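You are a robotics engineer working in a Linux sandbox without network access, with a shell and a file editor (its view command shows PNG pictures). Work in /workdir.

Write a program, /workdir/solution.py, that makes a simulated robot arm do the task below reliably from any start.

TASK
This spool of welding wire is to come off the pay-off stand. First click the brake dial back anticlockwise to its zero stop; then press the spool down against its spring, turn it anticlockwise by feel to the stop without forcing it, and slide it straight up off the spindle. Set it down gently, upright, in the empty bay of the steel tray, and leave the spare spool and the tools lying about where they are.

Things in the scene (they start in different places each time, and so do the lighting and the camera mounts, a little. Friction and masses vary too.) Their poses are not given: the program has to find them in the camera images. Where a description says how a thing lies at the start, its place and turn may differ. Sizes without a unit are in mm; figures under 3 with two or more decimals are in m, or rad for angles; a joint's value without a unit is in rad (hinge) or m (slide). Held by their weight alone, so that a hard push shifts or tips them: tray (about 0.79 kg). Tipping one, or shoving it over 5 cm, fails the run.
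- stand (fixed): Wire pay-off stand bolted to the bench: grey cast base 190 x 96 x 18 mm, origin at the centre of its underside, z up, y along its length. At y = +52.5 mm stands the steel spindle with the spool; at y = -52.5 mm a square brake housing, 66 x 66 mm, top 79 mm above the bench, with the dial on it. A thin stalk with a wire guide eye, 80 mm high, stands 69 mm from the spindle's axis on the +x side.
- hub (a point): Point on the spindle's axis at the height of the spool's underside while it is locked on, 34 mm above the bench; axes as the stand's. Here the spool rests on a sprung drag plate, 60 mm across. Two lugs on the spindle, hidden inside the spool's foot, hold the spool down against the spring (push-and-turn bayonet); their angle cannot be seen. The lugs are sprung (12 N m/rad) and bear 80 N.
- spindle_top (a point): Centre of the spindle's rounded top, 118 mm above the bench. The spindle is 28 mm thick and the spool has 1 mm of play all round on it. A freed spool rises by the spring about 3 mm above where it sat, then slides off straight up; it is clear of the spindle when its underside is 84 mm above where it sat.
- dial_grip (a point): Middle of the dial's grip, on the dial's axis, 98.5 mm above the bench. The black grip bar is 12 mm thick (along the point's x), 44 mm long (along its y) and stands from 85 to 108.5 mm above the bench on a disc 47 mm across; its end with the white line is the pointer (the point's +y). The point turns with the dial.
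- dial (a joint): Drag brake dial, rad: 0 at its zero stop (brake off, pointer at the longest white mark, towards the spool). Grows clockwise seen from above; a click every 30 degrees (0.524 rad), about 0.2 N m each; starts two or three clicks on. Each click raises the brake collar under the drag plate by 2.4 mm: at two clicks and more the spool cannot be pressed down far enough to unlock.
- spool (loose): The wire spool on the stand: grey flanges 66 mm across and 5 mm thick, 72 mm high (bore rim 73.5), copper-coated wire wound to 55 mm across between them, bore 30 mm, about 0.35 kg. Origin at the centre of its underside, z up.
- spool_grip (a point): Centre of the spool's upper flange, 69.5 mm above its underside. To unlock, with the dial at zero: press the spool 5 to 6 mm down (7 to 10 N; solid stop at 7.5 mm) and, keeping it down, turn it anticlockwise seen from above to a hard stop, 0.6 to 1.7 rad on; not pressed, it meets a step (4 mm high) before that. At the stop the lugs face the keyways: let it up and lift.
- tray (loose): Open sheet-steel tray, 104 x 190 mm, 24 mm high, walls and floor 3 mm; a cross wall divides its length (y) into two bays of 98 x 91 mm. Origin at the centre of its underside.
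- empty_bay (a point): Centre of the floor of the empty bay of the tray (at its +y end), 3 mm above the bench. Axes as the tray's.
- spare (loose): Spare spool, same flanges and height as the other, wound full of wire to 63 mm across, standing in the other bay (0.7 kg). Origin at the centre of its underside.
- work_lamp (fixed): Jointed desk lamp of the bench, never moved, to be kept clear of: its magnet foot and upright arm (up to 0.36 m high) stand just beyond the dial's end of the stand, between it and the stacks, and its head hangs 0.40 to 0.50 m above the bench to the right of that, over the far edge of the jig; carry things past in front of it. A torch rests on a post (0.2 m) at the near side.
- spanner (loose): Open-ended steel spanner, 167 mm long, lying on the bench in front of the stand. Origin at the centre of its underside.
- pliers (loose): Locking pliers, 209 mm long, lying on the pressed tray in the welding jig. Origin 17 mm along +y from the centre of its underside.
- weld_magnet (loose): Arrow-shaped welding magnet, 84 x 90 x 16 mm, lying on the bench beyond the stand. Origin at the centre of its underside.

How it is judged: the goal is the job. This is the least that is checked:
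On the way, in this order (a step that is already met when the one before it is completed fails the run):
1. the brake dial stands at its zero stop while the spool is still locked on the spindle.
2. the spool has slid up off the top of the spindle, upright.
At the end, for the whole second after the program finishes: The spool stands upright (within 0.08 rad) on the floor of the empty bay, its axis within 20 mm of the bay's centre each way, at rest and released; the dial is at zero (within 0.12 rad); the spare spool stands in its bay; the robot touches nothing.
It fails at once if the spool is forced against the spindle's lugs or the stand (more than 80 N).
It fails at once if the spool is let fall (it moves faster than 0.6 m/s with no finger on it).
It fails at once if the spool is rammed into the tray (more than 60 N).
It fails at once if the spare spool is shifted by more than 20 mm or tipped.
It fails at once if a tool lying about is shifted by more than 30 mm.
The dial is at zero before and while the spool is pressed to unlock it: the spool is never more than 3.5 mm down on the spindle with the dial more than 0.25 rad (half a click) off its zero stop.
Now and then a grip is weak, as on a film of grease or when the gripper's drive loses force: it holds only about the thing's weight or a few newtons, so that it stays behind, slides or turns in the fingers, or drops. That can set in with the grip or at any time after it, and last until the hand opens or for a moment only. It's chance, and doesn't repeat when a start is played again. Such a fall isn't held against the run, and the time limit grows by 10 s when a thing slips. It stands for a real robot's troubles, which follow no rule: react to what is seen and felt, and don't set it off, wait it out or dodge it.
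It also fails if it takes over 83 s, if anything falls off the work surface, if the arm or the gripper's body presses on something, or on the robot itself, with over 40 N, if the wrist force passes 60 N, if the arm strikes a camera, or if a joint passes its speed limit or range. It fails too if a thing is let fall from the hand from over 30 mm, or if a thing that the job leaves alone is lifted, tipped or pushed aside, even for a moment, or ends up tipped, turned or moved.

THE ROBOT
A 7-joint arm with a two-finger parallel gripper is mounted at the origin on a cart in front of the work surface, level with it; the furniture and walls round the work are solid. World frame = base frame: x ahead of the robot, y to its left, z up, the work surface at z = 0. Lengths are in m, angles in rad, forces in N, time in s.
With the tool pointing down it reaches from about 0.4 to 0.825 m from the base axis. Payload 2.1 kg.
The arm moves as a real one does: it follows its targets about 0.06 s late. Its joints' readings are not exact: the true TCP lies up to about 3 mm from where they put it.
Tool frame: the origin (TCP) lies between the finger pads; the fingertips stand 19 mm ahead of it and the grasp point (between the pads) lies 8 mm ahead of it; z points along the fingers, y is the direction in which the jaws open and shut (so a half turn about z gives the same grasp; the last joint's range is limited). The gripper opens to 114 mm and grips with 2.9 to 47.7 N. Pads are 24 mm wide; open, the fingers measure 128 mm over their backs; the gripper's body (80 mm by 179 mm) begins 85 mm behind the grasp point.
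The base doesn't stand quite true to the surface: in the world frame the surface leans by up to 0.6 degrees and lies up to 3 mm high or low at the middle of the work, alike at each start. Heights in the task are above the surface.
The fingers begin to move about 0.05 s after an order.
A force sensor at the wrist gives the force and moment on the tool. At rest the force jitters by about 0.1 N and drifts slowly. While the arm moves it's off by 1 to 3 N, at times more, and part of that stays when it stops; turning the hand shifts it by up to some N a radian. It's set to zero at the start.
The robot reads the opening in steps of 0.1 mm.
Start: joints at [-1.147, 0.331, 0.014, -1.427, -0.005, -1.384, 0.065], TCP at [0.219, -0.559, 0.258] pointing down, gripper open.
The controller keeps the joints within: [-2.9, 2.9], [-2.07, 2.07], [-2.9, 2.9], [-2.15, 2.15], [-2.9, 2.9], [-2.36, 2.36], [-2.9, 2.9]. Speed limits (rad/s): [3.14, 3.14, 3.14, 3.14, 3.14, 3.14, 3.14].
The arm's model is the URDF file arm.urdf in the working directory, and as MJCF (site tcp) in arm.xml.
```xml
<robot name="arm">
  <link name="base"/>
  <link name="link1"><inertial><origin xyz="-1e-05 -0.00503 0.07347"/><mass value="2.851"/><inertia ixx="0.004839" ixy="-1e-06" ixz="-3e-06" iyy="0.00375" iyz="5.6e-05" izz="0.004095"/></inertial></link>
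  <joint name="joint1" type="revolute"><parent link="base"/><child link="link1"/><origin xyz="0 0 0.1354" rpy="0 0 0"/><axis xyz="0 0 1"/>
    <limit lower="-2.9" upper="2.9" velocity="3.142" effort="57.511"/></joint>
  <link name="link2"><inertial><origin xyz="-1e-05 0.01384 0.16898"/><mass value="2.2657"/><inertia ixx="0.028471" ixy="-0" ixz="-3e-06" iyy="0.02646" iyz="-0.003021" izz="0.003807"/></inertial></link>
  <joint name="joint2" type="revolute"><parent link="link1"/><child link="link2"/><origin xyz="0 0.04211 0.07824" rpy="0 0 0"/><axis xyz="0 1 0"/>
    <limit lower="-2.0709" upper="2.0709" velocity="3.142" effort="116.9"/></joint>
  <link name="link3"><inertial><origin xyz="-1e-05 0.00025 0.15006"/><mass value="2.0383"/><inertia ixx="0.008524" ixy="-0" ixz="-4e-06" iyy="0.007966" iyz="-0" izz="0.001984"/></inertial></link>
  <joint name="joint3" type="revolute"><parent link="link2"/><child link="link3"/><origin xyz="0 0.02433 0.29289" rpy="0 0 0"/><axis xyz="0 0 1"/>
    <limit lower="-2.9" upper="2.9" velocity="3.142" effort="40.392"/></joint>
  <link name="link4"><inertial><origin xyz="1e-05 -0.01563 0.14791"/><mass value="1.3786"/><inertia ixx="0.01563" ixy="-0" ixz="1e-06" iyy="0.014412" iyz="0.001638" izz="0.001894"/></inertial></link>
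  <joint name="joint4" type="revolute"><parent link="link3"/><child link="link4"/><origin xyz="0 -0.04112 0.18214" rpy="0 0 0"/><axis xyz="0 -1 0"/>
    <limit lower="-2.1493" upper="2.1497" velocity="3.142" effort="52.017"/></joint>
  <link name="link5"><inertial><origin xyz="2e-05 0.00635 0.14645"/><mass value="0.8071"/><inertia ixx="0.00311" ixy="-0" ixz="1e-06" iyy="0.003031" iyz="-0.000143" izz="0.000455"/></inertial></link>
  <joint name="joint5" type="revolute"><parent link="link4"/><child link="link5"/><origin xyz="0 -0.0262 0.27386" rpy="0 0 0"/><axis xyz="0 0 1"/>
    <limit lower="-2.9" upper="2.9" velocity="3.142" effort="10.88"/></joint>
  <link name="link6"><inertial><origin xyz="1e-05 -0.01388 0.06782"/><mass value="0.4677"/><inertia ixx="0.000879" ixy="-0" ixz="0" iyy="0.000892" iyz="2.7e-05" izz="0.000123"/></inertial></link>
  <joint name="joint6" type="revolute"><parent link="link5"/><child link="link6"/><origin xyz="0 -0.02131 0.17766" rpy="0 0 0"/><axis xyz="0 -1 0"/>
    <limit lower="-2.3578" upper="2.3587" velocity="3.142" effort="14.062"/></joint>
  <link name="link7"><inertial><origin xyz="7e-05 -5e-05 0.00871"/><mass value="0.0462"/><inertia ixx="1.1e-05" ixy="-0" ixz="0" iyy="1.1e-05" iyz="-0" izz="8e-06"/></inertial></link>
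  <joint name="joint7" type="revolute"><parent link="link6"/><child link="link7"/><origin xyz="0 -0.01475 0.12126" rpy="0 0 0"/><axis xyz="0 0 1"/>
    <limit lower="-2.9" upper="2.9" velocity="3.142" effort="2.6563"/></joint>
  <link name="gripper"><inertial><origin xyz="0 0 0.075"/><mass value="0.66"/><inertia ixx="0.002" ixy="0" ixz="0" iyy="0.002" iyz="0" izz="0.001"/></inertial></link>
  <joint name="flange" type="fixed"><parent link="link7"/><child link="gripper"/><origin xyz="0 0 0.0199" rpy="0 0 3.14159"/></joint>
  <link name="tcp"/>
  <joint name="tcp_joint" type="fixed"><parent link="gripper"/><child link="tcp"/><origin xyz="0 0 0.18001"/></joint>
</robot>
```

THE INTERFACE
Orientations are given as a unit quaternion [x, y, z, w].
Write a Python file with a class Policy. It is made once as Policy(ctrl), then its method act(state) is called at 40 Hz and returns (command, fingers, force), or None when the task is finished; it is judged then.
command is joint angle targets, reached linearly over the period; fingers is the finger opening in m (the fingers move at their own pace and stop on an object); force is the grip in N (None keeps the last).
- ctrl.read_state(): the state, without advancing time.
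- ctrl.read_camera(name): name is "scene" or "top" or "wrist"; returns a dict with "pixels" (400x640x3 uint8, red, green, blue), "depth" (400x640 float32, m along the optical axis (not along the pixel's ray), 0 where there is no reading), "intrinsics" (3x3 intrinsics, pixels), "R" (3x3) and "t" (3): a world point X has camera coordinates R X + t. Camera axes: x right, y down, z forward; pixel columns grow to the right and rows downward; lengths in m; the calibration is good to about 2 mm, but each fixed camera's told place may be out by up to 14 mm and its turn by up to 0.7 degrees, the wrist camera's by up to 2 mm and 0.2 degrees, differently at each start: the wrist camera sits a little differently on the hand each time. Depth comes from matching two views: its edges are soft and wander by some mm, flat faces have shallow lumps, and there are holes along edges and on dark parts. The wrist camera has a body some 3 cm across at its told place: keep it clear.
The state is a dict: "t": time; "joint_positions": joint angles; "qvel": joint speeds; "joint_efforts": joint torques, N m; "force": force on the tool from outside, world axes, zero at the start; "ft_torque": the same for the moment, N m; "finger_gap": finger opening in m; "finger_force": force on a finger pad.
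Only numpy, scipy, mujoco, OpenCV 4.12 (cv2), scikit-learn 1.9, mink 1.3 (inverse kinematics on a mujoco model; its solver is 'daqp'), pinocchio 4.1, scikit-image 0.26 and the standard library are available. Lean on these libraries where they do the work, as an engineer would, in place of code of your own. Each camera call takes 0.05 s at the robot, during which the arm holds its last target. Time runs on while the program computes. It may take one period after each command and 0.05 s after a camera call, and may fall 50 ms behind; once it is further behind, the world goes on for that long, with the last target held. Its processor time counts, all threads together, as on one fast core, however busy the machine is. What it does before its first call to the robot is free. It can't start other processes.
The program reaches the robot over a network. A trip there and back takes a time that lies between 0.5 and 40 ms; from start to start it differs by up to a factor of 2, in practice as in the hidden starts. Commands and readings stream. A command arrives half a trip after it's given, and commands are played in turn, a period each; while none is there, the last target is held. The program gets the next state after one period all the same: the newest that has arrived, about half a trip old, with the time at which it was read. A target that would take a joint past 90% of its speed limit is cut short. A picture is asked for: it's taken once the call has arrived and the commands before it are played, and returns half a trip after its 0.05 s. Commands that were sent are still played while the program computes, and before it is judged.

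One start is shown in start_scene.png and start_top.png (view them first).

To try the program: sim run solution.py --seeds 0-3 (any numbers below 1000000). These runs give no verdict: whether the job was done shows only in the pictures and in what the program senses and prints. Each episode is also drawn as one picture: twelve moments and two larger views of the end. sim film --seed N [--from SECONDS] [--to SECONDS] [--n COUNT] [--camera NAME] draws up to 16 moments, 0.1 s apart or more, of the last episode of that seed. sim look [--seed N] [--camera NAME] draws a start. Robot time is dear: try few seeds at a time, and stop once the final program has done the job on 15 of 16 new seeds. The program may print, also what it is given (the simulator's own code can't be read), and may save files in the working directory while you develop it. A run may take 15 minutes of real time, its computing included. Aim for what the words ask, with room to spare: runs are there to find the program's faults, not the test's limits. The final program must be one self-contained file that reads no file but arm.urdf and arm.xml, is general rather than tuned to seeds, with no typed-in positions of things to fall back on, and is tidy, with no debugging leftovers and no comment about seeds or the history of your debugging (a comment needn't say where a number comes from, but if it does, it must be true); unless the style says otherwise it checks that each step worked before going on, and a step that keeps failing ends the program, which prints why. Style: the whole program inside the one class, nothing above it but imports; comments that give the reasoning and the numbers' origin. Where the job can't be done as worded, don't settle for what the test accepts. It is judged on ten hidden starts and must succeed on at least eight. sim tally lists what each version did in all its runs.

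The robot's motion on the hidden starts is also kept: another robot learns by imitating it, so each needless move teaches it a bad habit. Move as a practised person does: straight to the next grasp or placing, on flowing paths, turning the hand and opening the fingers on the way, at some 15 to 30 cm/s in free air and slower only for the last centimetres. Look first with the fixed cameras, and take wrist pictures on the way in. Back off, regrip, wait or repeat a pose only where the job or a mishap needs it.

View /workdir/start_scene.png

View /workdir/start_top.png

```bash
cd /workdir; ls -la; cat arm.xml; sim --help; nproc
```

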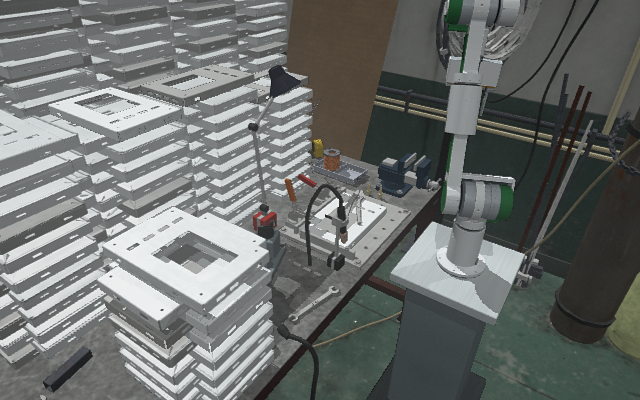

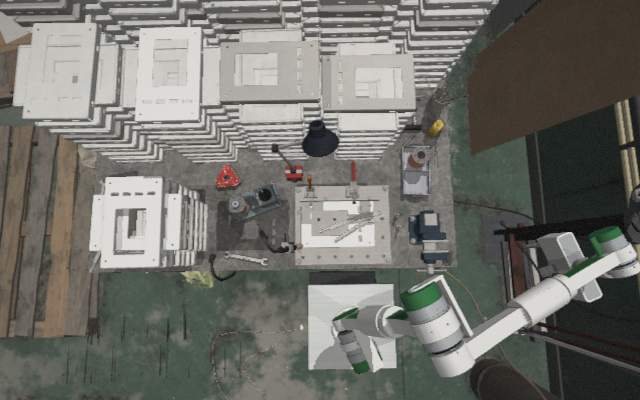

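```text
total 856
drwxr-xr-x  3 agent agent   4096 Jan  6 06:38 .
drwxr-xr-x 23 root  root    4096 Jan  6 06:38 ..
-rw-r--r--  1 agent agent   3466 Jan  1  1970 arm.urdf
-rw-r--r--  1 agent agent   2408 Jan  1  1970 arm.xml
drwxr-xr-x  2 agent agent   4096 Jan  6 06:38 pics
-rw-r--r--  1 agent agent 438269 Jan  1  1970 start_scene.png
-rw-r--r--  1 agent agent 417211 Jan  1  1970 start_top.png
<mujoco model="arm">
  <compiler angle="radian" eulerseq="XYZ"/>
  <worldbody>
    <body name="link1" pos="0 0 0.1354" euler="0 0 0">
      <joint name="joint1" axis="0 0 1" range="-2.9 2.9" armature="0.282"/>
      <inertial pos="-1e-05 -0.00503 0.07347" mass="2.851" fullinertia="0.004839 0.00375 0.004095 -1e-06 -3e-06 5.6e-05"/>
      <body name="link2" pos="0 0.04211 0.07824" euler="0 0 0">
        <joint name="joint2" axis="0 1 0" range="-2.0709 2.0709" armature="0.573"/>
        <inertial pos="-1e-05 0.01384 0.16898" mass="2.2657" fullinertia="0.028471 0.02646 0.003807 -0 -3e-06 -0.003021"/>
        <body name="link3" pos="0 0.02433 0.29289" euler="0 0 0">
          <joint name="joint3" axis="0 0 1" range="-2.9 2.9" armature="0.123"/>
          <inertial pos="-1e-05 0.00025 0.15006" mass="2.0383" fullinertia="0.008524 0.007966 0.001984 -0 -4e-06 -0"/>
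          <body name="link4" pos="0 -0.04112 0.18214" euler="0 0 0">
            <joint name="joint4" axis="0 -1 0" range="-2.1493 2.1497" armature="0.134"/>
            <inertial pos="1e-05 -0.01563 0.14791" mass="1.3786" fullinertia="0.01563 0.014412 0.001894 -0 1e-06 0.001638"/>
            <body name="link5" pos="0 -0.0262 0.27386" euler="0 0 0">
              <joint name="joint5" axis="0 0 1" range="-2.9 2.9" armature="0.0207"/>
              <inertial pos="2e-05 0.00635 0.14645" mass="0.8071" fullinertia="0.00311 0.003031 0.000455 -0 1e-06 -0.000143"/>
              <body name="link6" pos="0 -0.02131 0.17766" euler="0 0 0">
                <joint name="joint6" axis="0 -1 0" range="-2.3578 2.3587" armature="0.0204"/>
                <inertial pos="1e-05 -0.01388 0.06782" mass="0.4677" fullinertia="0.000879 0.000892 0.000123 -0 0 2.7e-05"/>
                <body name="link7" pos="0 -0.01475 0.12126" euler="0 0 0">
                  <joint name="joint7" axis="0 0 1" range="-2.9 2.9" armature="0.00213"/>
                  <inertial pos="7e-05 -5e-05 0.00871" mass="0.0462" fullinertia="1.1e-05 1.1e-05 8e-06 -0 0 -0"/>
                  <body name="gripper" pos="0 0 0.0199" euler="0 0 3.14159">
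                    <inertial pos="0 0 0.075" mass="0.66" diaginertia="0.002 0.002 0.001"/>
                    <site name="tcp" pos="0 0 0.18001"/>
                  </body>
                </body>
              </body>
            </body>
          </body>
        </body>
      </body>
    </body>
  </worldbody>
</mujoco>usage: sim [-h] {run,look,film,tally} ...

positional arguments:
  {run,look,film,tally}

options:
  -h, --help            show this help message and exit
4
```

```bash
cd /workdir; sim run --help; sim look --help; sim film --help; mkdir -p dev data; cat > dev/grab.py <<'E'
import numpy as np, pickle, time, os
class Policy:
    def __init__(s, ctrl):
        s.c=ctrl
    def act(s, st):
        d={n:s.c.read_camera(n) for n in ('scene','top','wrist')}
        d['st']=st
        k=len(os.listdir('/workdir/data'))
        pickle.dump(d,open(f'/workdir/data/g{k}.pkl','wb'))
        print(k,st)
        for n in ('scene','top','wrist'): print(n,d[n]['intrinsics'],d[n]['R'],-d[n]['R'].T@d[n]['t'])
        return None
E
sim run dev/grab.py --seeds 0-5; ls data pics
```

```text
usage: sim run [-h] [--seeds SEEDS] [--film] program

positional arguments:
  program

options:
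  -h, --help     show this help message and exit
  --seeds SEEDS
  --film
usage: sim look [-h] [--seed SEED] [--camera CAMERA]

options:
  -h, --help       show this help message and exit
  --seed SEED
  --camera CAMERA
usage: sim film [-h] [--seed SEED] [--from START] [--to STOP] [--n N]
                [--camera CAMERA]

options:
  -h, --help       show this help message and exit
  --seed SEED
  --from START
  --to STOP
  --n N
  --camera CAMERA
seed 0: ran (1.47 s)
  peaks (forces smoothed over 0.04 s; joint_speed as a share of its limit): {'wrist_N': 0.2, 'joint_speed': 0.0}
  printed:
    1 {'t': 0.0, 'joint_positions': array([-1.14577835e+00,  3.30603451e-01,  1.73808619e-02, -1.43148144e+00,
           -9.85607319e-05, -1.38360741e+00,  6.60440925e-02]), 'qvel': array([-0.00236573, -0.00155509, -0.00152479, -0.00086493,  0.00577939,
            0.00580754, -0.00050229]), 'joint_efforts': array([ -0.15059161, -23.96039623,  -0.92322595,  10.05031648,
            -0.42226452,  -0.29992821,   0.03215663]), 'force': array([0., 0., 0.]), 'ft_torque': array([-0.00163569, -0.00105802, -0.00246033]), 'finger_force': 0.0, 'finger_gap': 0.113568}
    scene [[440.08984264   0.         314.3525795 ]
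     [  0.         440.08984264 201.43036657]
     [  0.           0.           1.        ]] [[-0.85246546 -0.52207696 -0.02717149]
     [-0.2543809   0.45964661 -0.85089092]
     [ 0.45671982 -0.71844321 -0.52463926]] [-0.21766967  1.06099392  0.80574313]
    top [[366.99568837   0.         322.88335453]
     [  0.         366.99568837 201.66615384]
     [  0.           0.           1.        ]] [[-3.05485994e-03 -9.99994915e-01  9.15462349e-04]
     [-9.90325904e-01  2.89831895e-03 -1.38730685e-01]
     [ 1.38727326e-01 -1.33040889e-03 -9.90329722e-01]] [0.27134133 0.10897079 1.40026003]
    wrist [[385.02513383   0.         315.09201004]
     [  0.         385.02513383 194.13131601]
     [  0.           0.           1.        ]] [[-0.93053533 -0.36616402 -0.00528396]
     [-0.35226827  0.89109321  0.28611179]
     [-0.10005535  0.2680985  -0.95818168]] [ 0.25389586 -0.63557559  0.41615093]
seed 1: ran (1.47 s)
  peaks (forces smoothed over 0.04 s; joint_speed as a share of its limit): {'wrist_N': 0.2, 'joint_speed': 0.0}
  printed:
    0 {'t': 0.0, 'joint_positions': array([-1.14577621e+00,  3.30605416e-01,  1.73778718e-02, -1.43148357e+00,
           -9.79550663e-05, -1.38360174e+00,  6.60398547e-02]), 'qvel': array([-0.00191629, -0.00041367,  0.00433902,  0.00179393,  0.00616519,
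            0.0034746 ,  0.00037824]), 'joint_efforts': array([ -0.1481189 , -23.94199687,  -0.91438071,  10.07221886,
            -0.4058746 ,  -0.29286157,   0.03186854]), 'force': array([0., 0., 0.]), 'ft_torque': array([ 0.00242788, -0.00555488,  0.00164347]), 'finger_force': 0.0, 'finger_gap': 0.113568}
    scene [[440.08984264   0.         314.3525795 ]
     [  0.         440.08984264 201.43036657]
     [  0.           0.           1.        ]] [[-0.82957262 -0.55825535 -0.01265849]
     [-0.28319339  0.44014938 -0.85209743]
     [ 0.48125957 -0.70329189 -0.5232301 ]] [-0.1980075   1.08171761  0.80087952]
    top [[366.99568837   0.         322.88335453]
     [  0.         366.99568837 201.66615384]
     [  0.           0.           1.        ]] [[-1.89116045e-02 -9.99820319e-01 -1.29660537e-03]
     [-9.93176649e-01  1.89351694e-02 -1.15072162e-01]
     [ 1.15076038e-01 -8.88441051e-04 -9.93356289e-01]] [0.26128984 0.10130466 1.38935939]
    wrist [[385.02513383   0.         315.09201004]
     [  0.         385.02513383 194.13131601]
     [  0.           0.           1.        ]] [[-0.93053507 -0.36616458 -0.00528931]
     [-0.35226998  0.89109171  0.28611434]
     [-0.10005168  0.2681027  -0.95818088]] [ 0.25390009 -0.63557389  0.41615199]
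seed 2: ran (1.47 s)
  peaks (forces smoothed over 0.04 s; joint_speed as a share of its limit): {'wrist_N': 0.2, 'joint_speed': 0.0}
  printed:
    2 {'t': 0.0, 'joint_positions': array([-1.14577332e+00,  3.30605489e-01,  1.73792508e-02, -1.43148164e+00,
           -1.00287733e-04, -1.38360002e+00,  6.60412836e-02]), 'qvel': array([ 0.00262365,  0.00081261,  0.00286249, -0.00310559,  0.00578578,
            0.00190637, -0.00057181]), 'joint_efforts': array([-1.50923544e-01, -2.39588854e+01, -9.41880000e-01,  1.00501158e+01,
           -4.17223818e-01, -2.98679473e-01,  1.22548158e-02]), 'force': array([0., 0., 0.]), 'ft_torque': array([ 0.00061145,  0.00319   , -0.00173739]), 'finger_force': 0.0, 'finger_gap': 0.113568}
    scene [[440.08984264   0.         314.3525795 ]
     [  0.         440.08984264 201.43036657]
     [  0.           0.           1.        ]] [[-0.83454271 -0.55090145 -0.00678738]
     [-0.28635099  0.44424282 -0.84891191]
     [ 0.47068204 -0.70650967 -0.52849078]] [-0.22490212  1.06713951  0.80636191]
    top [[366.99568837   0.         322.88335453]
     [  0.         366.99568837 201.66615384]
     [  0.           0.           1.        ]] [[-0.03041789 -0.99949274 -0.0094343 ]
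     [-0.98983043  0.03143337 -0.13873593]
     [ 0.13896211  0.00511831 -0.99028447]] [0.25434375 0.0899383  1.42711978]
    wrist [[385.02513383   0.         315.09201004]
     [  0.         385.02513383 194.13131601]
     [  0.           0.           1.        ]] [[-0.93053533 -0.36616402 -0.00528396]
     [-0.35226827  0.89109321  0.28611179]
     [-0.10005535  0.2680985  -0.95818168]] [ 0.25389337 -0.63557864  0.41614828]
seed 3: ran (1.47 s)
  peaks (forces smoothed over 0.04 s; joint_speed as a share of its limit): {'wrist_N': 0.2, 'joint_speed': 0.0}
  printed:
    3 {'t': 0.0, 'joint_positions': array([-1.14577540e+00,  3.30605104e-01,  1.73771093e-02, -1.43148188e+00,
           -9.50694129e-05, -1.38360287e+00,  6.60419596e-02]), 'qvel': array([ 0.00101934,  0.00141919,  0.00041408, -0.00238998,  0.00429674,
           -0.00072841, -0.00097262]), 'joint_efforts': array([ -0.1322434 , -23.95102823,  -0.9322739 ,  10.03331253,
            -0.41770217,  -0.28800002,   0.03570857]), 'force': array([0., 0., 0.]), 'ft_torque': array([-0.00161586, -0.00224634, -0.00343504]), 'finger_force': 0.0, 'finger_gap': 0.113568}
    scene [[440.08984264   0.         314.3525795 ]
     [  0.         440.08984264 201.43036657]
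     [  0.           0.           1.        ]] [[-0.82572608 -0.56389153  0.01423993]
     [-0.30152681  0.41991952 -0.8560077 ]
     [ 0.47671587 -0.7111216  -0.51676692]] [-0.21277594  1.08062033  0.81128501]
    top [[366.99568837   0.         322.88335453]
     [  0.         366.99568837 201.66615384]
     [  0.           0.           1.        ]] [[-1.21243692e-02 -9.99926490e-01 -1.21245715e-04]
     [-9.92427914e-01  1.20482687e-02 -1.22236144e-01]
     [ 1.22228620e-01 -1.36170851e-03 -9.92501038e-01]] [0.26870434 0.09001306 1.42043677]
    wrist [[385.02513383   0.         315.09201004]
     [  0.         385.02513383 194.13131601]
     [  0.           0.           1.        ]] [[-0.93053507 -0.36616458 -0.00528931]
     [-0.35226998  0.89109171  0.28611434]
     [-0.10005168  0.2681027  -0.95818088]] [ 0.25390155 -0.63557369  0.41615241]
seed 4: ran (1.46 s)
  peaks (forces smoothed over 0.04 s; joint_speed as a share of its limit): {'wrist_N': 0.2, 'joint_speed': 0.0}
  printed:
    4 {'t': 0.0, 'joint_positions': array([-1.14577570e+00,  3.30605506e-01,  1.73786453e-02, -1.43148016e+00,
           -9.75078200e-05, -1.38360302e+00,  6.60373070e-02]), 'qvel': array([-0.00018089, -0.00164704, -0.00039039, -0.00014007,  0.00547551,
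            0.00052599, -0.00098059]), 'joint_efforts': array([-1.44320615e-01, -2.39737761e+01, -9.38997621e-01,  1.00534900e+01,
           -4.26072264e-01, -2.74457094e-01,  7.79757397e-03]), 'force': array([0., 0., 0.]), 'ft_torque': array([ 0.00638031, -0.0045826 ,  0.00685172]), 'finger_force': 0.0, 'finger_gap': 0.113568}
    scene [[440.08984264   0.         314.3525795 ]
     [  0.         440.08984264 201.43036657]
     [  0.           0.           1.        ]] [[-0.83396808 -0.55179018  0.00498385]
     [-0.29548147  0.4389224  -0.84855043]
     [ 0.46603427 -0.7091366  -0.52909105]] [-0.20725479  1.08899741  0.82963939]
    top [[366.99568837   0.         322.88335453]
     [  0.         366.99568837 201.66615384]
     [  0.           0.           1.        ]] [[-0.03798786 -0.99927472  0.00263695]
     [-0.98931869  0.03723748 -0.14093223]
     [ 0.14073182 -0.0079625  -0.99001573]] [0.26516261 0.0983528  1.38248293]
    wrist [[385.02513383   0.         315.09201004]
     [  0.         385.02513383 194.13131601]
     [  0.           0.           1.        ]] [[-0.93053507 -0.36616458 -0.00528931]
     [-0.35226998  0.89109171  0.28611434]
     [-0.10005168  0.2681027  -0.95818088]] [ 0.25389923 -0.6355736   0.41615204]
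seed 5: ran (1.46 s)
  peaks (forces smoothed over 0.04 s; joint_speed as a share of its limit): {'wrist_N': 0.2, 'joint_speed': 0.0}
  printed:
    5 {'t': 0.0, 'joint_positions': array([-1.14577524e+00,  3.30603233e-01,  1.73780878e-02, -1.43148515e+00,
           -9.71005251e-05, -1.38360571e+00,  6.60366576e-02]), 'qvel': array([-0.00079975, -0.00300662,  0.00195523, -0.00091284,  0.00565149,
           -0.0027347 , -0.00276255]), 'joint_efforts': array([ -0.13664629, -23.97824497,  -0.92213432,  10.02484341,
            -0.42939247,  -0.30324892,   0.03966513]), 'force': array([0., 0., 0.]), 'ft_torque': array([-0.00053921,  0.00144329,  0.00231361]), 'finger_force': 0.0, 'finger_gap': 0.113568}
    scene [[440.08984264   0.         314.3525795 ]
     [  0.         440.08984264 201.43036657]
     [  0.           0.           1.        ]] [[-0.82895532 -0.55918442 -0.01207774]
     [-0.26994913  0.41890804 -0.86697377]
     [ 0.48985768 -0.71542214 -0.4982074 ]] [-0.20693698  1.09371159  0.80376122]
    top [[366.99568837   0.         322.88335453]
     [  0.         366.99568837 201.66615384]
     [  0.           0.           1.        ]] [[-2.51361620e-02 -9.99683765e-01  7.37669966e-04]
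     [-9.88651809e-01  2.47494363e-02 -1.48172422e-01]
     [ 1.48107308e-01 -4.45378475e-03 -9.88961268e-01]] [0.24189753 0.09707422 1.41469939]
    wrist [[385.02513383   0.         315.09201004]
     [  0.         385.02513383 194.13131601]
     [  0.           0.           1.        ]] [[-0.93053507 -0.36616458 -0.00528931]
     [-0.35226998  0.89109171  0.28611434]
     [-0.10005168  0.2681027  -0.95818088]] [ 0.25390136 -0.63557588  0.41615079]
6 run
data:
g0.pkl
g1.pkl
g2.pkl
g3.pkl
g4.pkl
g5.pkl

pics:
```

```bash
cd /workdir; cat > dev/u.py <<'E'
import numpy as np, pickle, cv2
def cloud(c):
    K=c['intrinsics'];d=c['depth'];v,u=np.mgrid[:400,:640]
    P=np.stack([(u-K[0,2])/K[0,0]*d,(v-K[1,2])/K[1,1]*d,d],-1)
    return (P-c['t'])@c['R']
def hcol(P,d,lo=-.01,hi=.2):
    z=np.clip((P[...,2]-lo)/(hi-lo),0,1)
    im=cv2.applyColorMap((z*255).astype(np.uint8),cv2.COLORMAP_TURBO); im[d==0]=0
    return im
E
cat > dev/v1.py <<'E'
from u import *
rows=[]
for k in range(6):
    d=pickle.load(open(f'data/g{k}.pkl','rb'));c=d['top'];P=cloud(c)
    a=c['pixels'][120:290,190:470,::-1];b=hcol(P,c['depth'])[120:290,190:470]
    rows.append(cv2.resize(np.hstack([a,b]),None,fx=3,fy=3,interpolation=cv2.INTER_CUBIC))
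cv2.imwrite('pics/a.png',np.vstack(rows[:3]));cv2.imwrite('pics/b.png',np.vstack(rows[3:]))
rows=[]
for k in range(3):
    d=pickle.load(open(f'data/g{k}.pkl','rb'));c=d['scene'];P=cloud(c)
    a=c['pixels'][100:340,200:460,::-1];b=hcol(P,c['depth'])[100:340,200:460]
    rows.append(cv2.resize(np.vstack([a,b]),None,fx=2.3,fy=2.3,interpolation=cv2.INTER_CUBIC))
cv2.imwrite('pics/c.png',np.hstack(rows))
cv2.imwrite('pics/d.png',d['wrist']['pixels'][...,::-1])
E
python dev/v1.py
```

View /workdir/pics/a.png

View /workdir/pics/b.png

View /workdir/pics/c.png

View /workdir/pics/d.png

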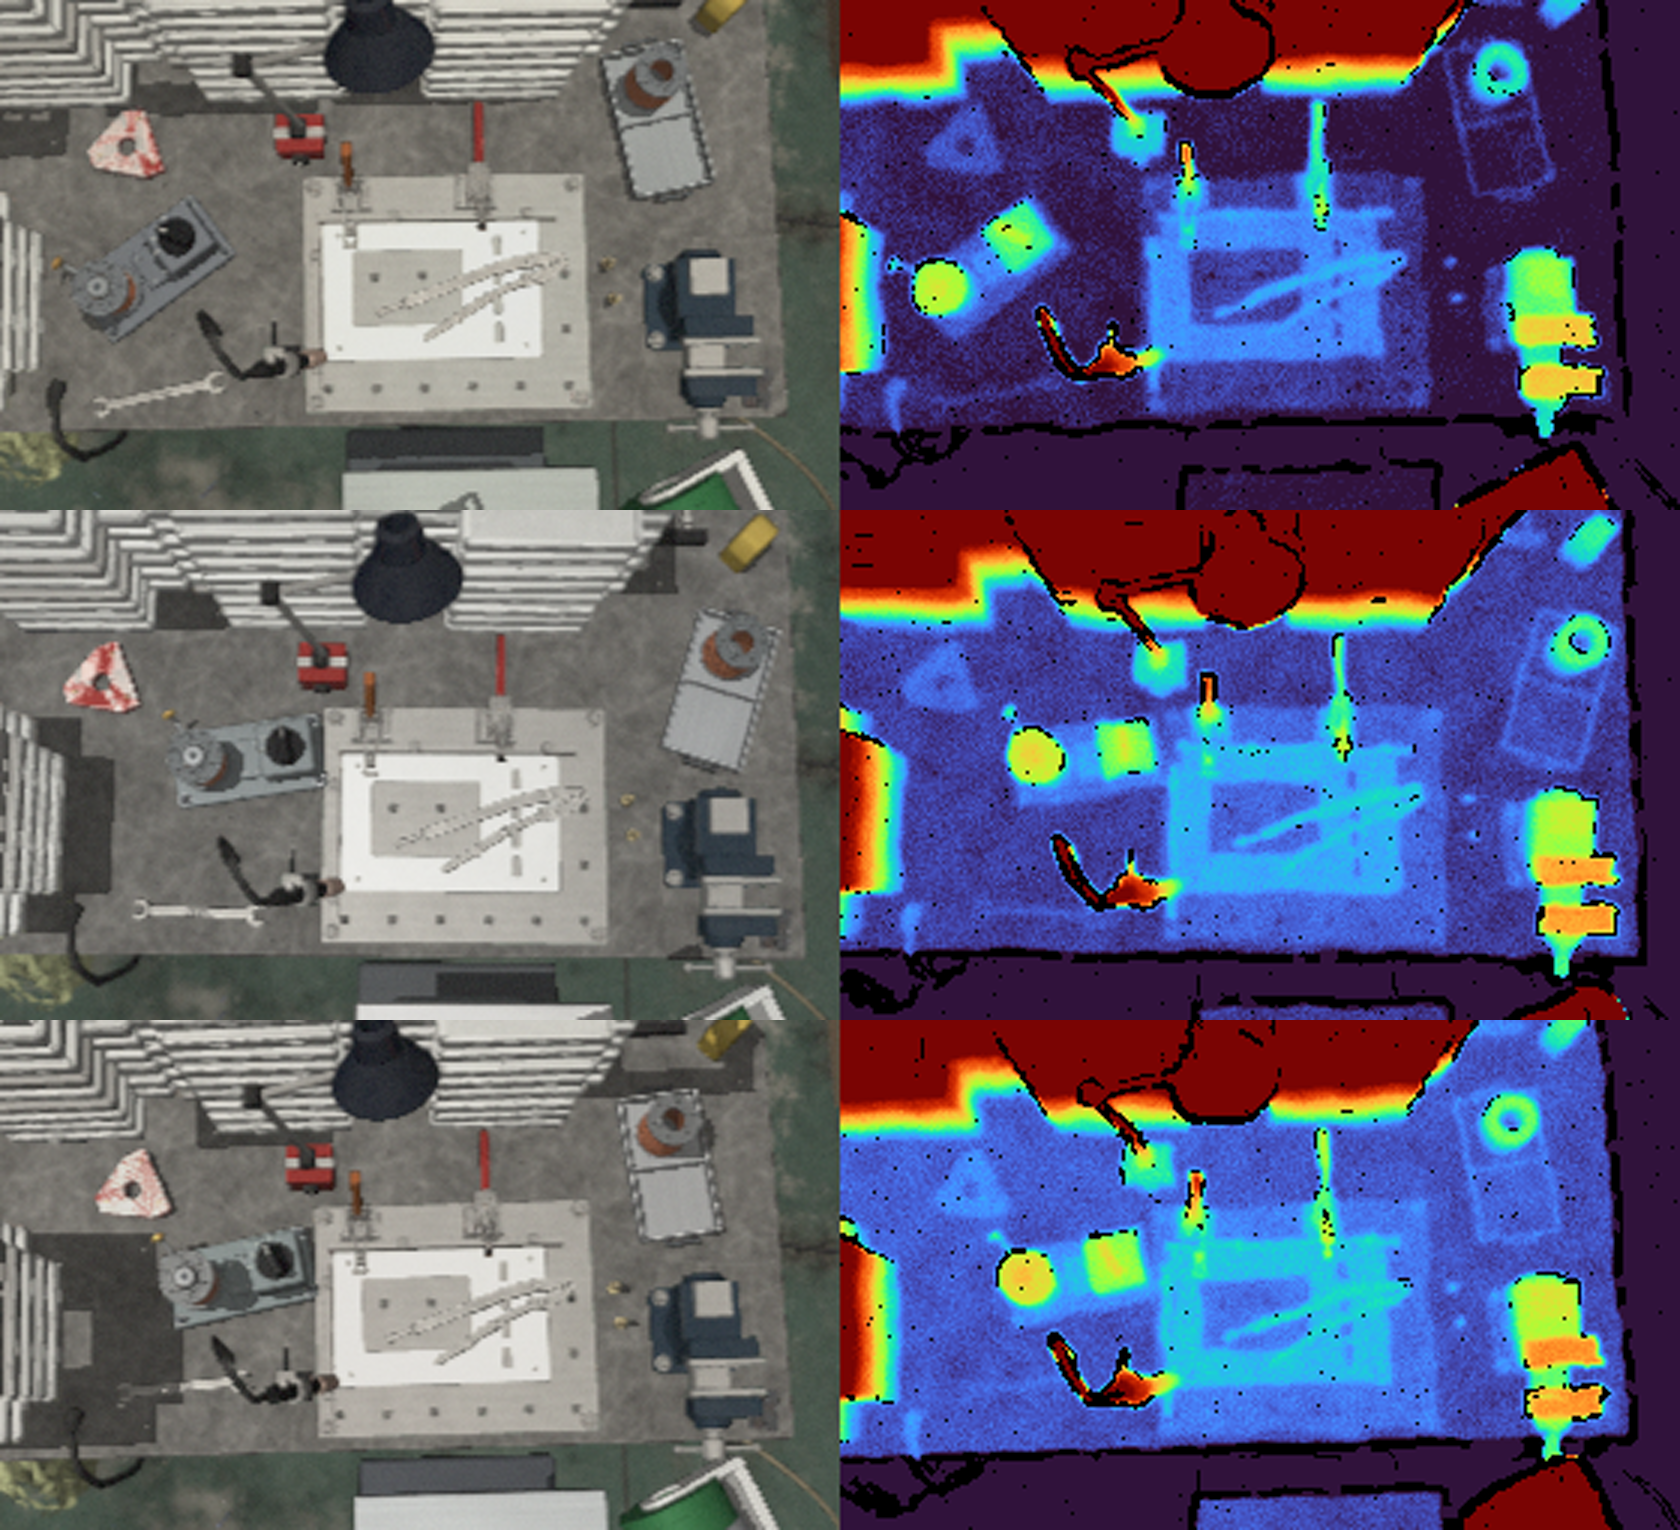

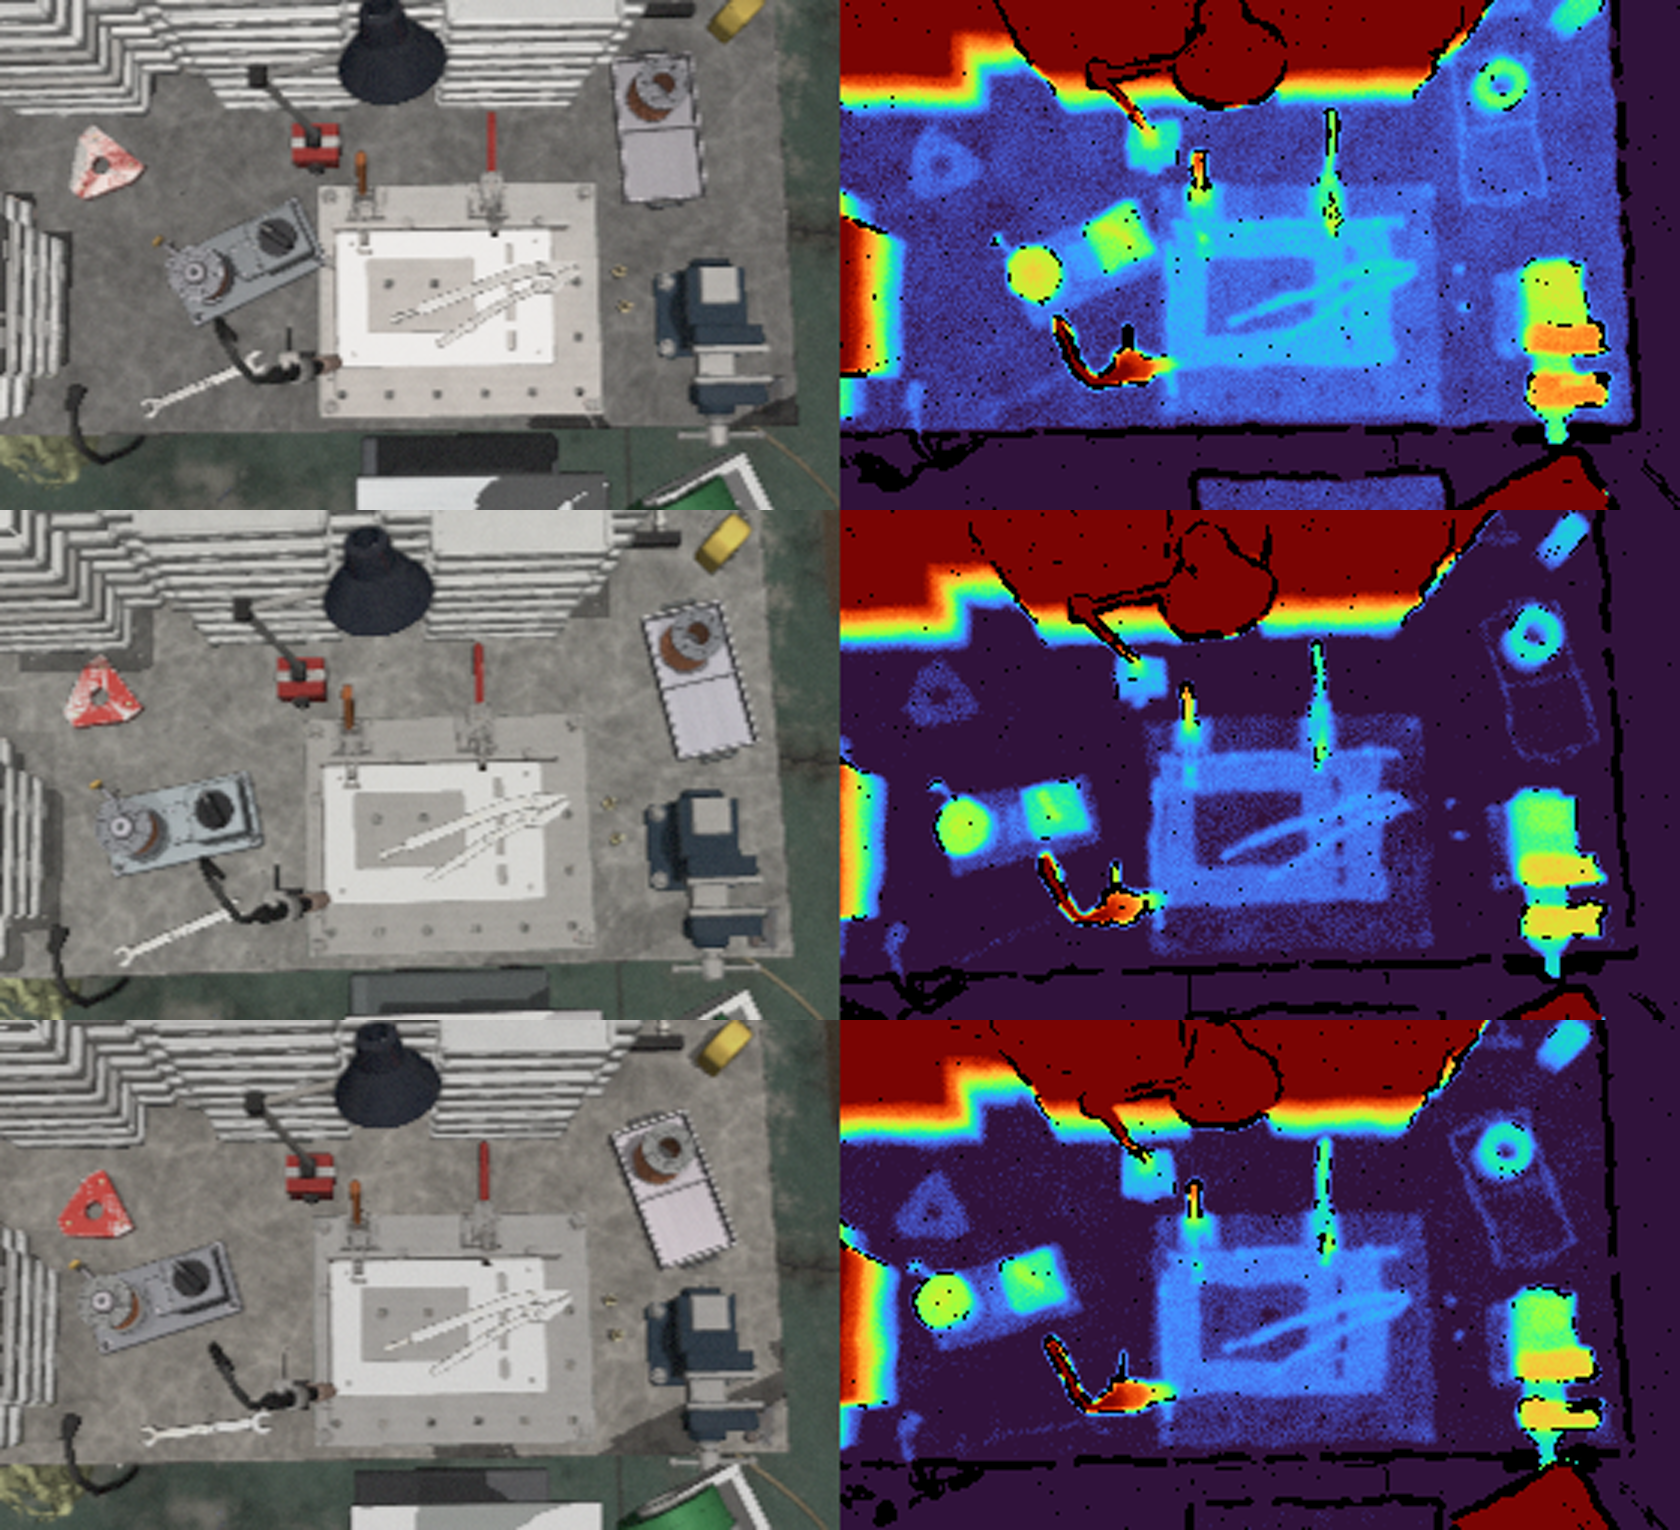

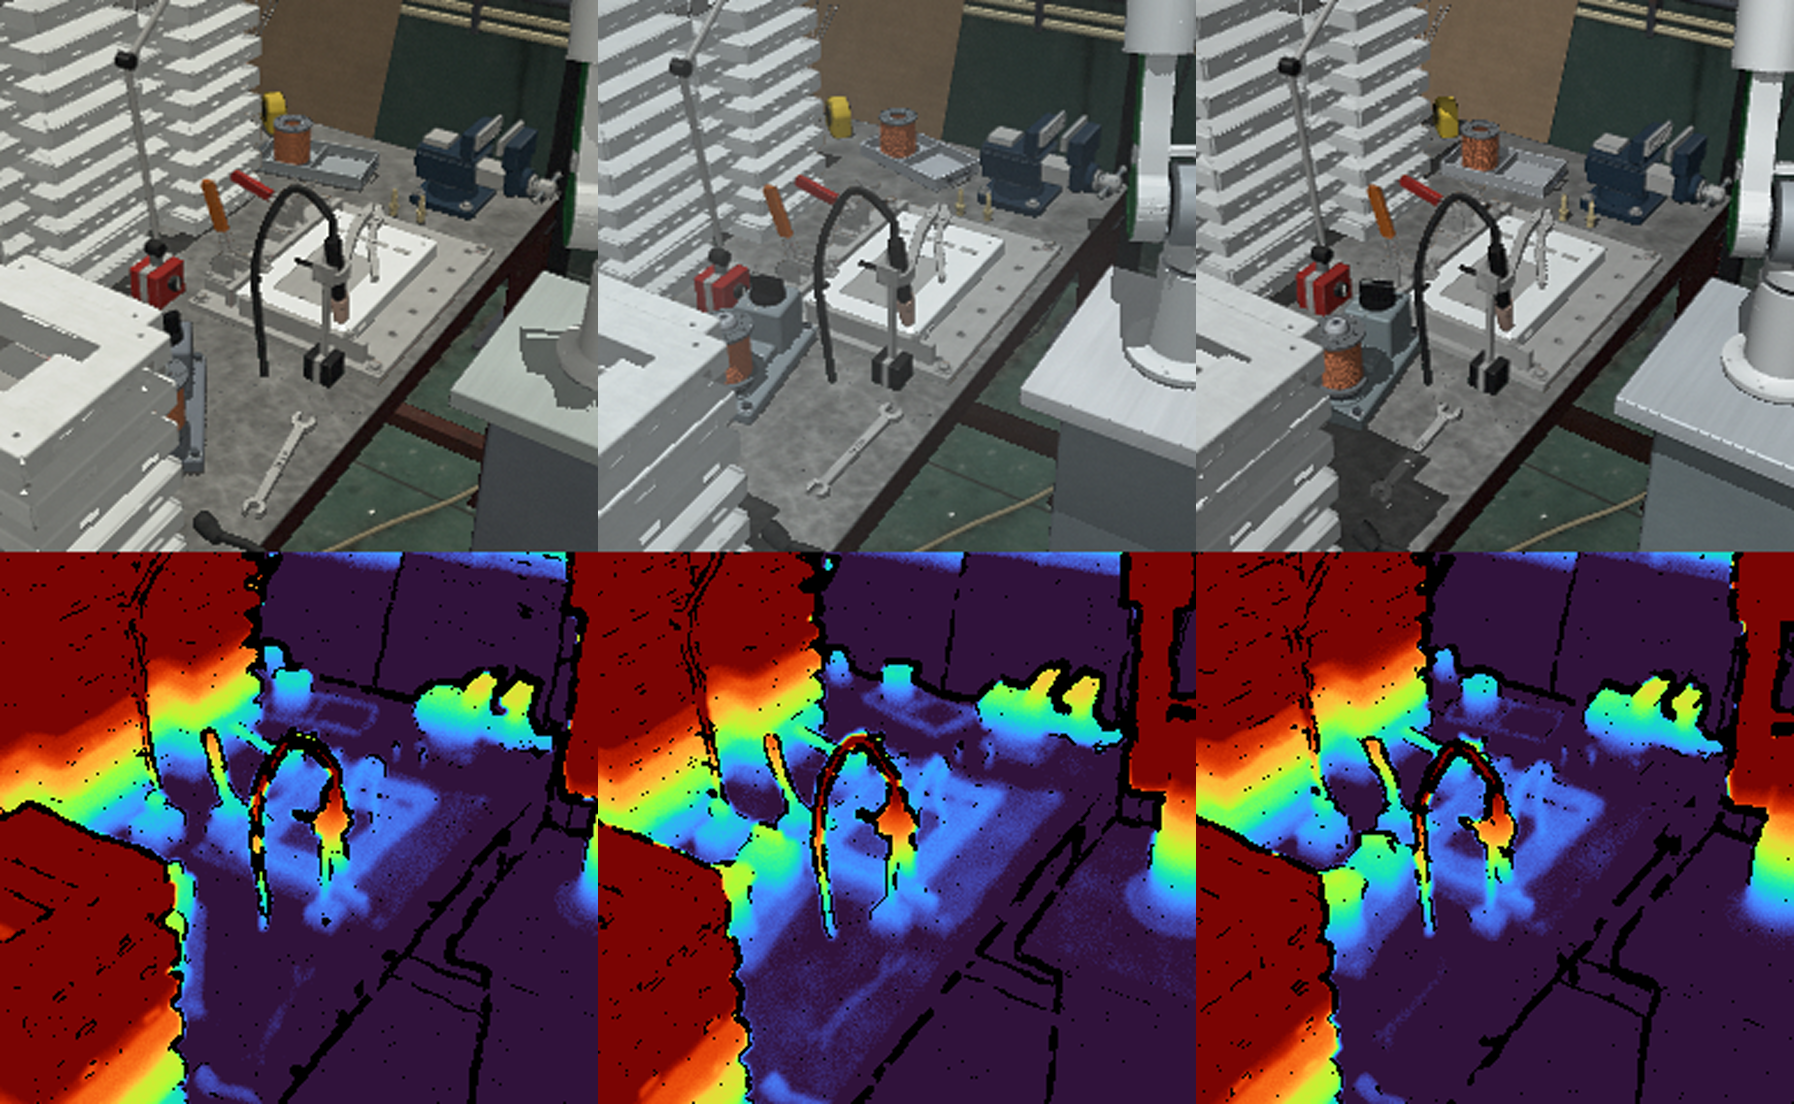

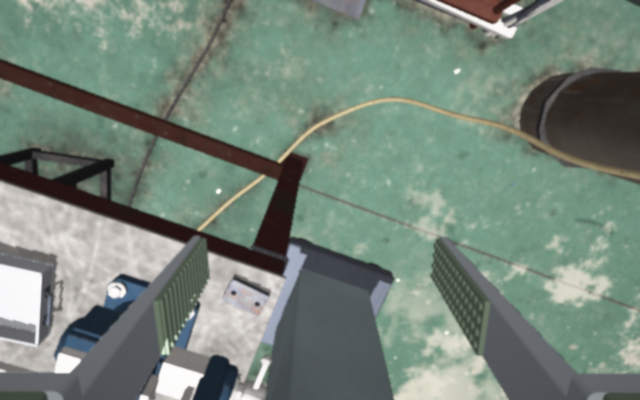

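```bash
cd /workdir; cat > dev/v2.py <<'E'
from u import *
import mujoco
import matplotlib
E
python -c "import matplotlib; print(matplotlib.__version__)"
cat > dev/v2.py <<'E'
from u import *
import mujoco
np.set_printoptions(precision=4,suppress=True)
m=mujoco.MjModel.from_xml_path('arm.xml');D=mujoco.MjData(m)
for k in range(3):
    d=pickle.load(open(f'data/g{k}.pkl','rb'))
    D.qpos[:]=d['st']['joint_positions'];mujoco.mj_kinematics(m,D)
    R=D.site_xmat[0].reshape(3,3);p=D.site_xpos[0];c=d['wrist']
    print(p,R,'cam in tool',R.T@(-c['R'].T@c['t']-p),R.T@c['R'].T,sep='\n')
print(D.xpos)
ims=[]
for k in (0,3):
  d=pickle.load(open(f'data/g{k}.pkl','rb'))
  H=np.full((270,450),-.1)
  for n in ('top','scene'):
    P=cloud(d[n])[d[n]['depth']>0]
    i=((1.0-P[:,0])/.003333).astype(int);j=((.8-P[:,1])/.003333).astype(int)
    ok=(i>=0)&(i<270)&(j>=0)&(j<450)
    np.maximum.at(H,(i[ok],j[ok]),P[ok,2])
  im=cv2.applyColorMap((np.clip(H/.6,0,1)*255).astype(np.uint8),cv2.COLORMAP_TURBO);im[H<-.05]=0
  im=cv2.resize(im,None,fx=3,fy=3,interpolation=0)
  for x in np.arange(.1,1,.1):
    i=int((1-x)*900);cv2.line(im,(0,i),(1350,i),(150,150,150),1);cv2.putText(im,f'{x:.1f}',(0,i),0,.5,(255,255,255))
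  for y in np.arange(-.7,.8,.1):
    j=int((.8-y)*900);cv2.line(im,(j,0),(j,810),(150,150,150),1);cv2.putText(im,f'{y:.1f}',(j,800),0,.5,(255,255,255))
  ims.append(im)
  for nm,b in dict(torch=(.25,.45,.1,.36),stack=(.3,.55,.55,.9),lamphead=(.5,.75,-.1,.15),vise=(.25,.5,-.4,-.2),clamp=(.55,.65,.1,.17)).items():
    s=H[int((1-b[1])*300):int((1-b[0])*300),max(0,int((.8-b[3])*300)):int((.8-b[2])*300)];print(nm,s.max())
cv2.imwrite('pics/a.png',np.vstack(ims))
E
python dev/v2.py
```

View /workdir/pics/a.png

```text
[ 0.2215 -0.5559  0.2554]
[[ 0.3667 -0.9303  0.0033]
 [-0.9303 -0.3667  0.006 ]
 [-0.0044 -0.0053 -1.    ]]
cam in tool
[ 0.0853 -0.0017 -0.1611]
[[-0.0005 -0.9594 -0.2819]
 [ 1.     -0.0005 -0.0002]
 [ 0.     -0.2819  0.9594]]
[ 0.2215 -0.5559  0.2554]
[[ 0.3667 -0.9303  0.0033]
 [-0.9303 -0.3667  0.006 ]
 [-0.0044 -0.0053 -1.    ]]
cam in tool
[ 0.0853 -0.0017 -0.1611]
[[-0.0005 -0.9594 -0.2819]
 [ 1.     -0.0005 -0.0002]
 [ 0.     -0.2819  0.9594]]
[ 0.2215 -0.5559  0.2554]
[[ 0.3667 -0.9303  0.0033]
 [-0.9303 -0.3667  0.006 ]
 [-0.0044 -0.0053 -1.    ]]
cam in tool
[ 0.0853 -0.0017 -0.1611]
[[-0.0006 -0.9594 -0.2819]
 [ 1.     -0.0005 -0.0002]
 [ 0.     -0.2819  0.9594]]
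[[ 0.      0.      0.    ]
 [ 0.      0.      0.1354]
 [ 0.0384  0.0174  0.2136]
 [ 0.0997 -0.0592  0.4907]
 [ 0.0869 -0.1307  0.6627]
 [ 0.1784 -0.3848  0.6105]
 [ 0.2338 -0.5515  0.5766]
 [ 0.2209 -0.5571  0.4553]
 [ 0.2209 -0.557   0.4354]]
torch 0.27029020795481745
stack 0.31677779769970016
lamphead 0.4921598651970432
vise 0.6264094951447815
clamp 0.4921598651970432
torch 0.2778714857270801
stack 0.3177589394245381
lamphead 0.5064143963236889
vise 0.5829926038575505
clamp 0.5064143963236889
Traceback (most recent call last):
  File "<string>", line 1, in <module>
    import matplotlib; print(matplotlib.__version__)
    ^^^^^^^^^^^^^^^^^
ModuleNotFoundError: No module named 'matplotlib'
```

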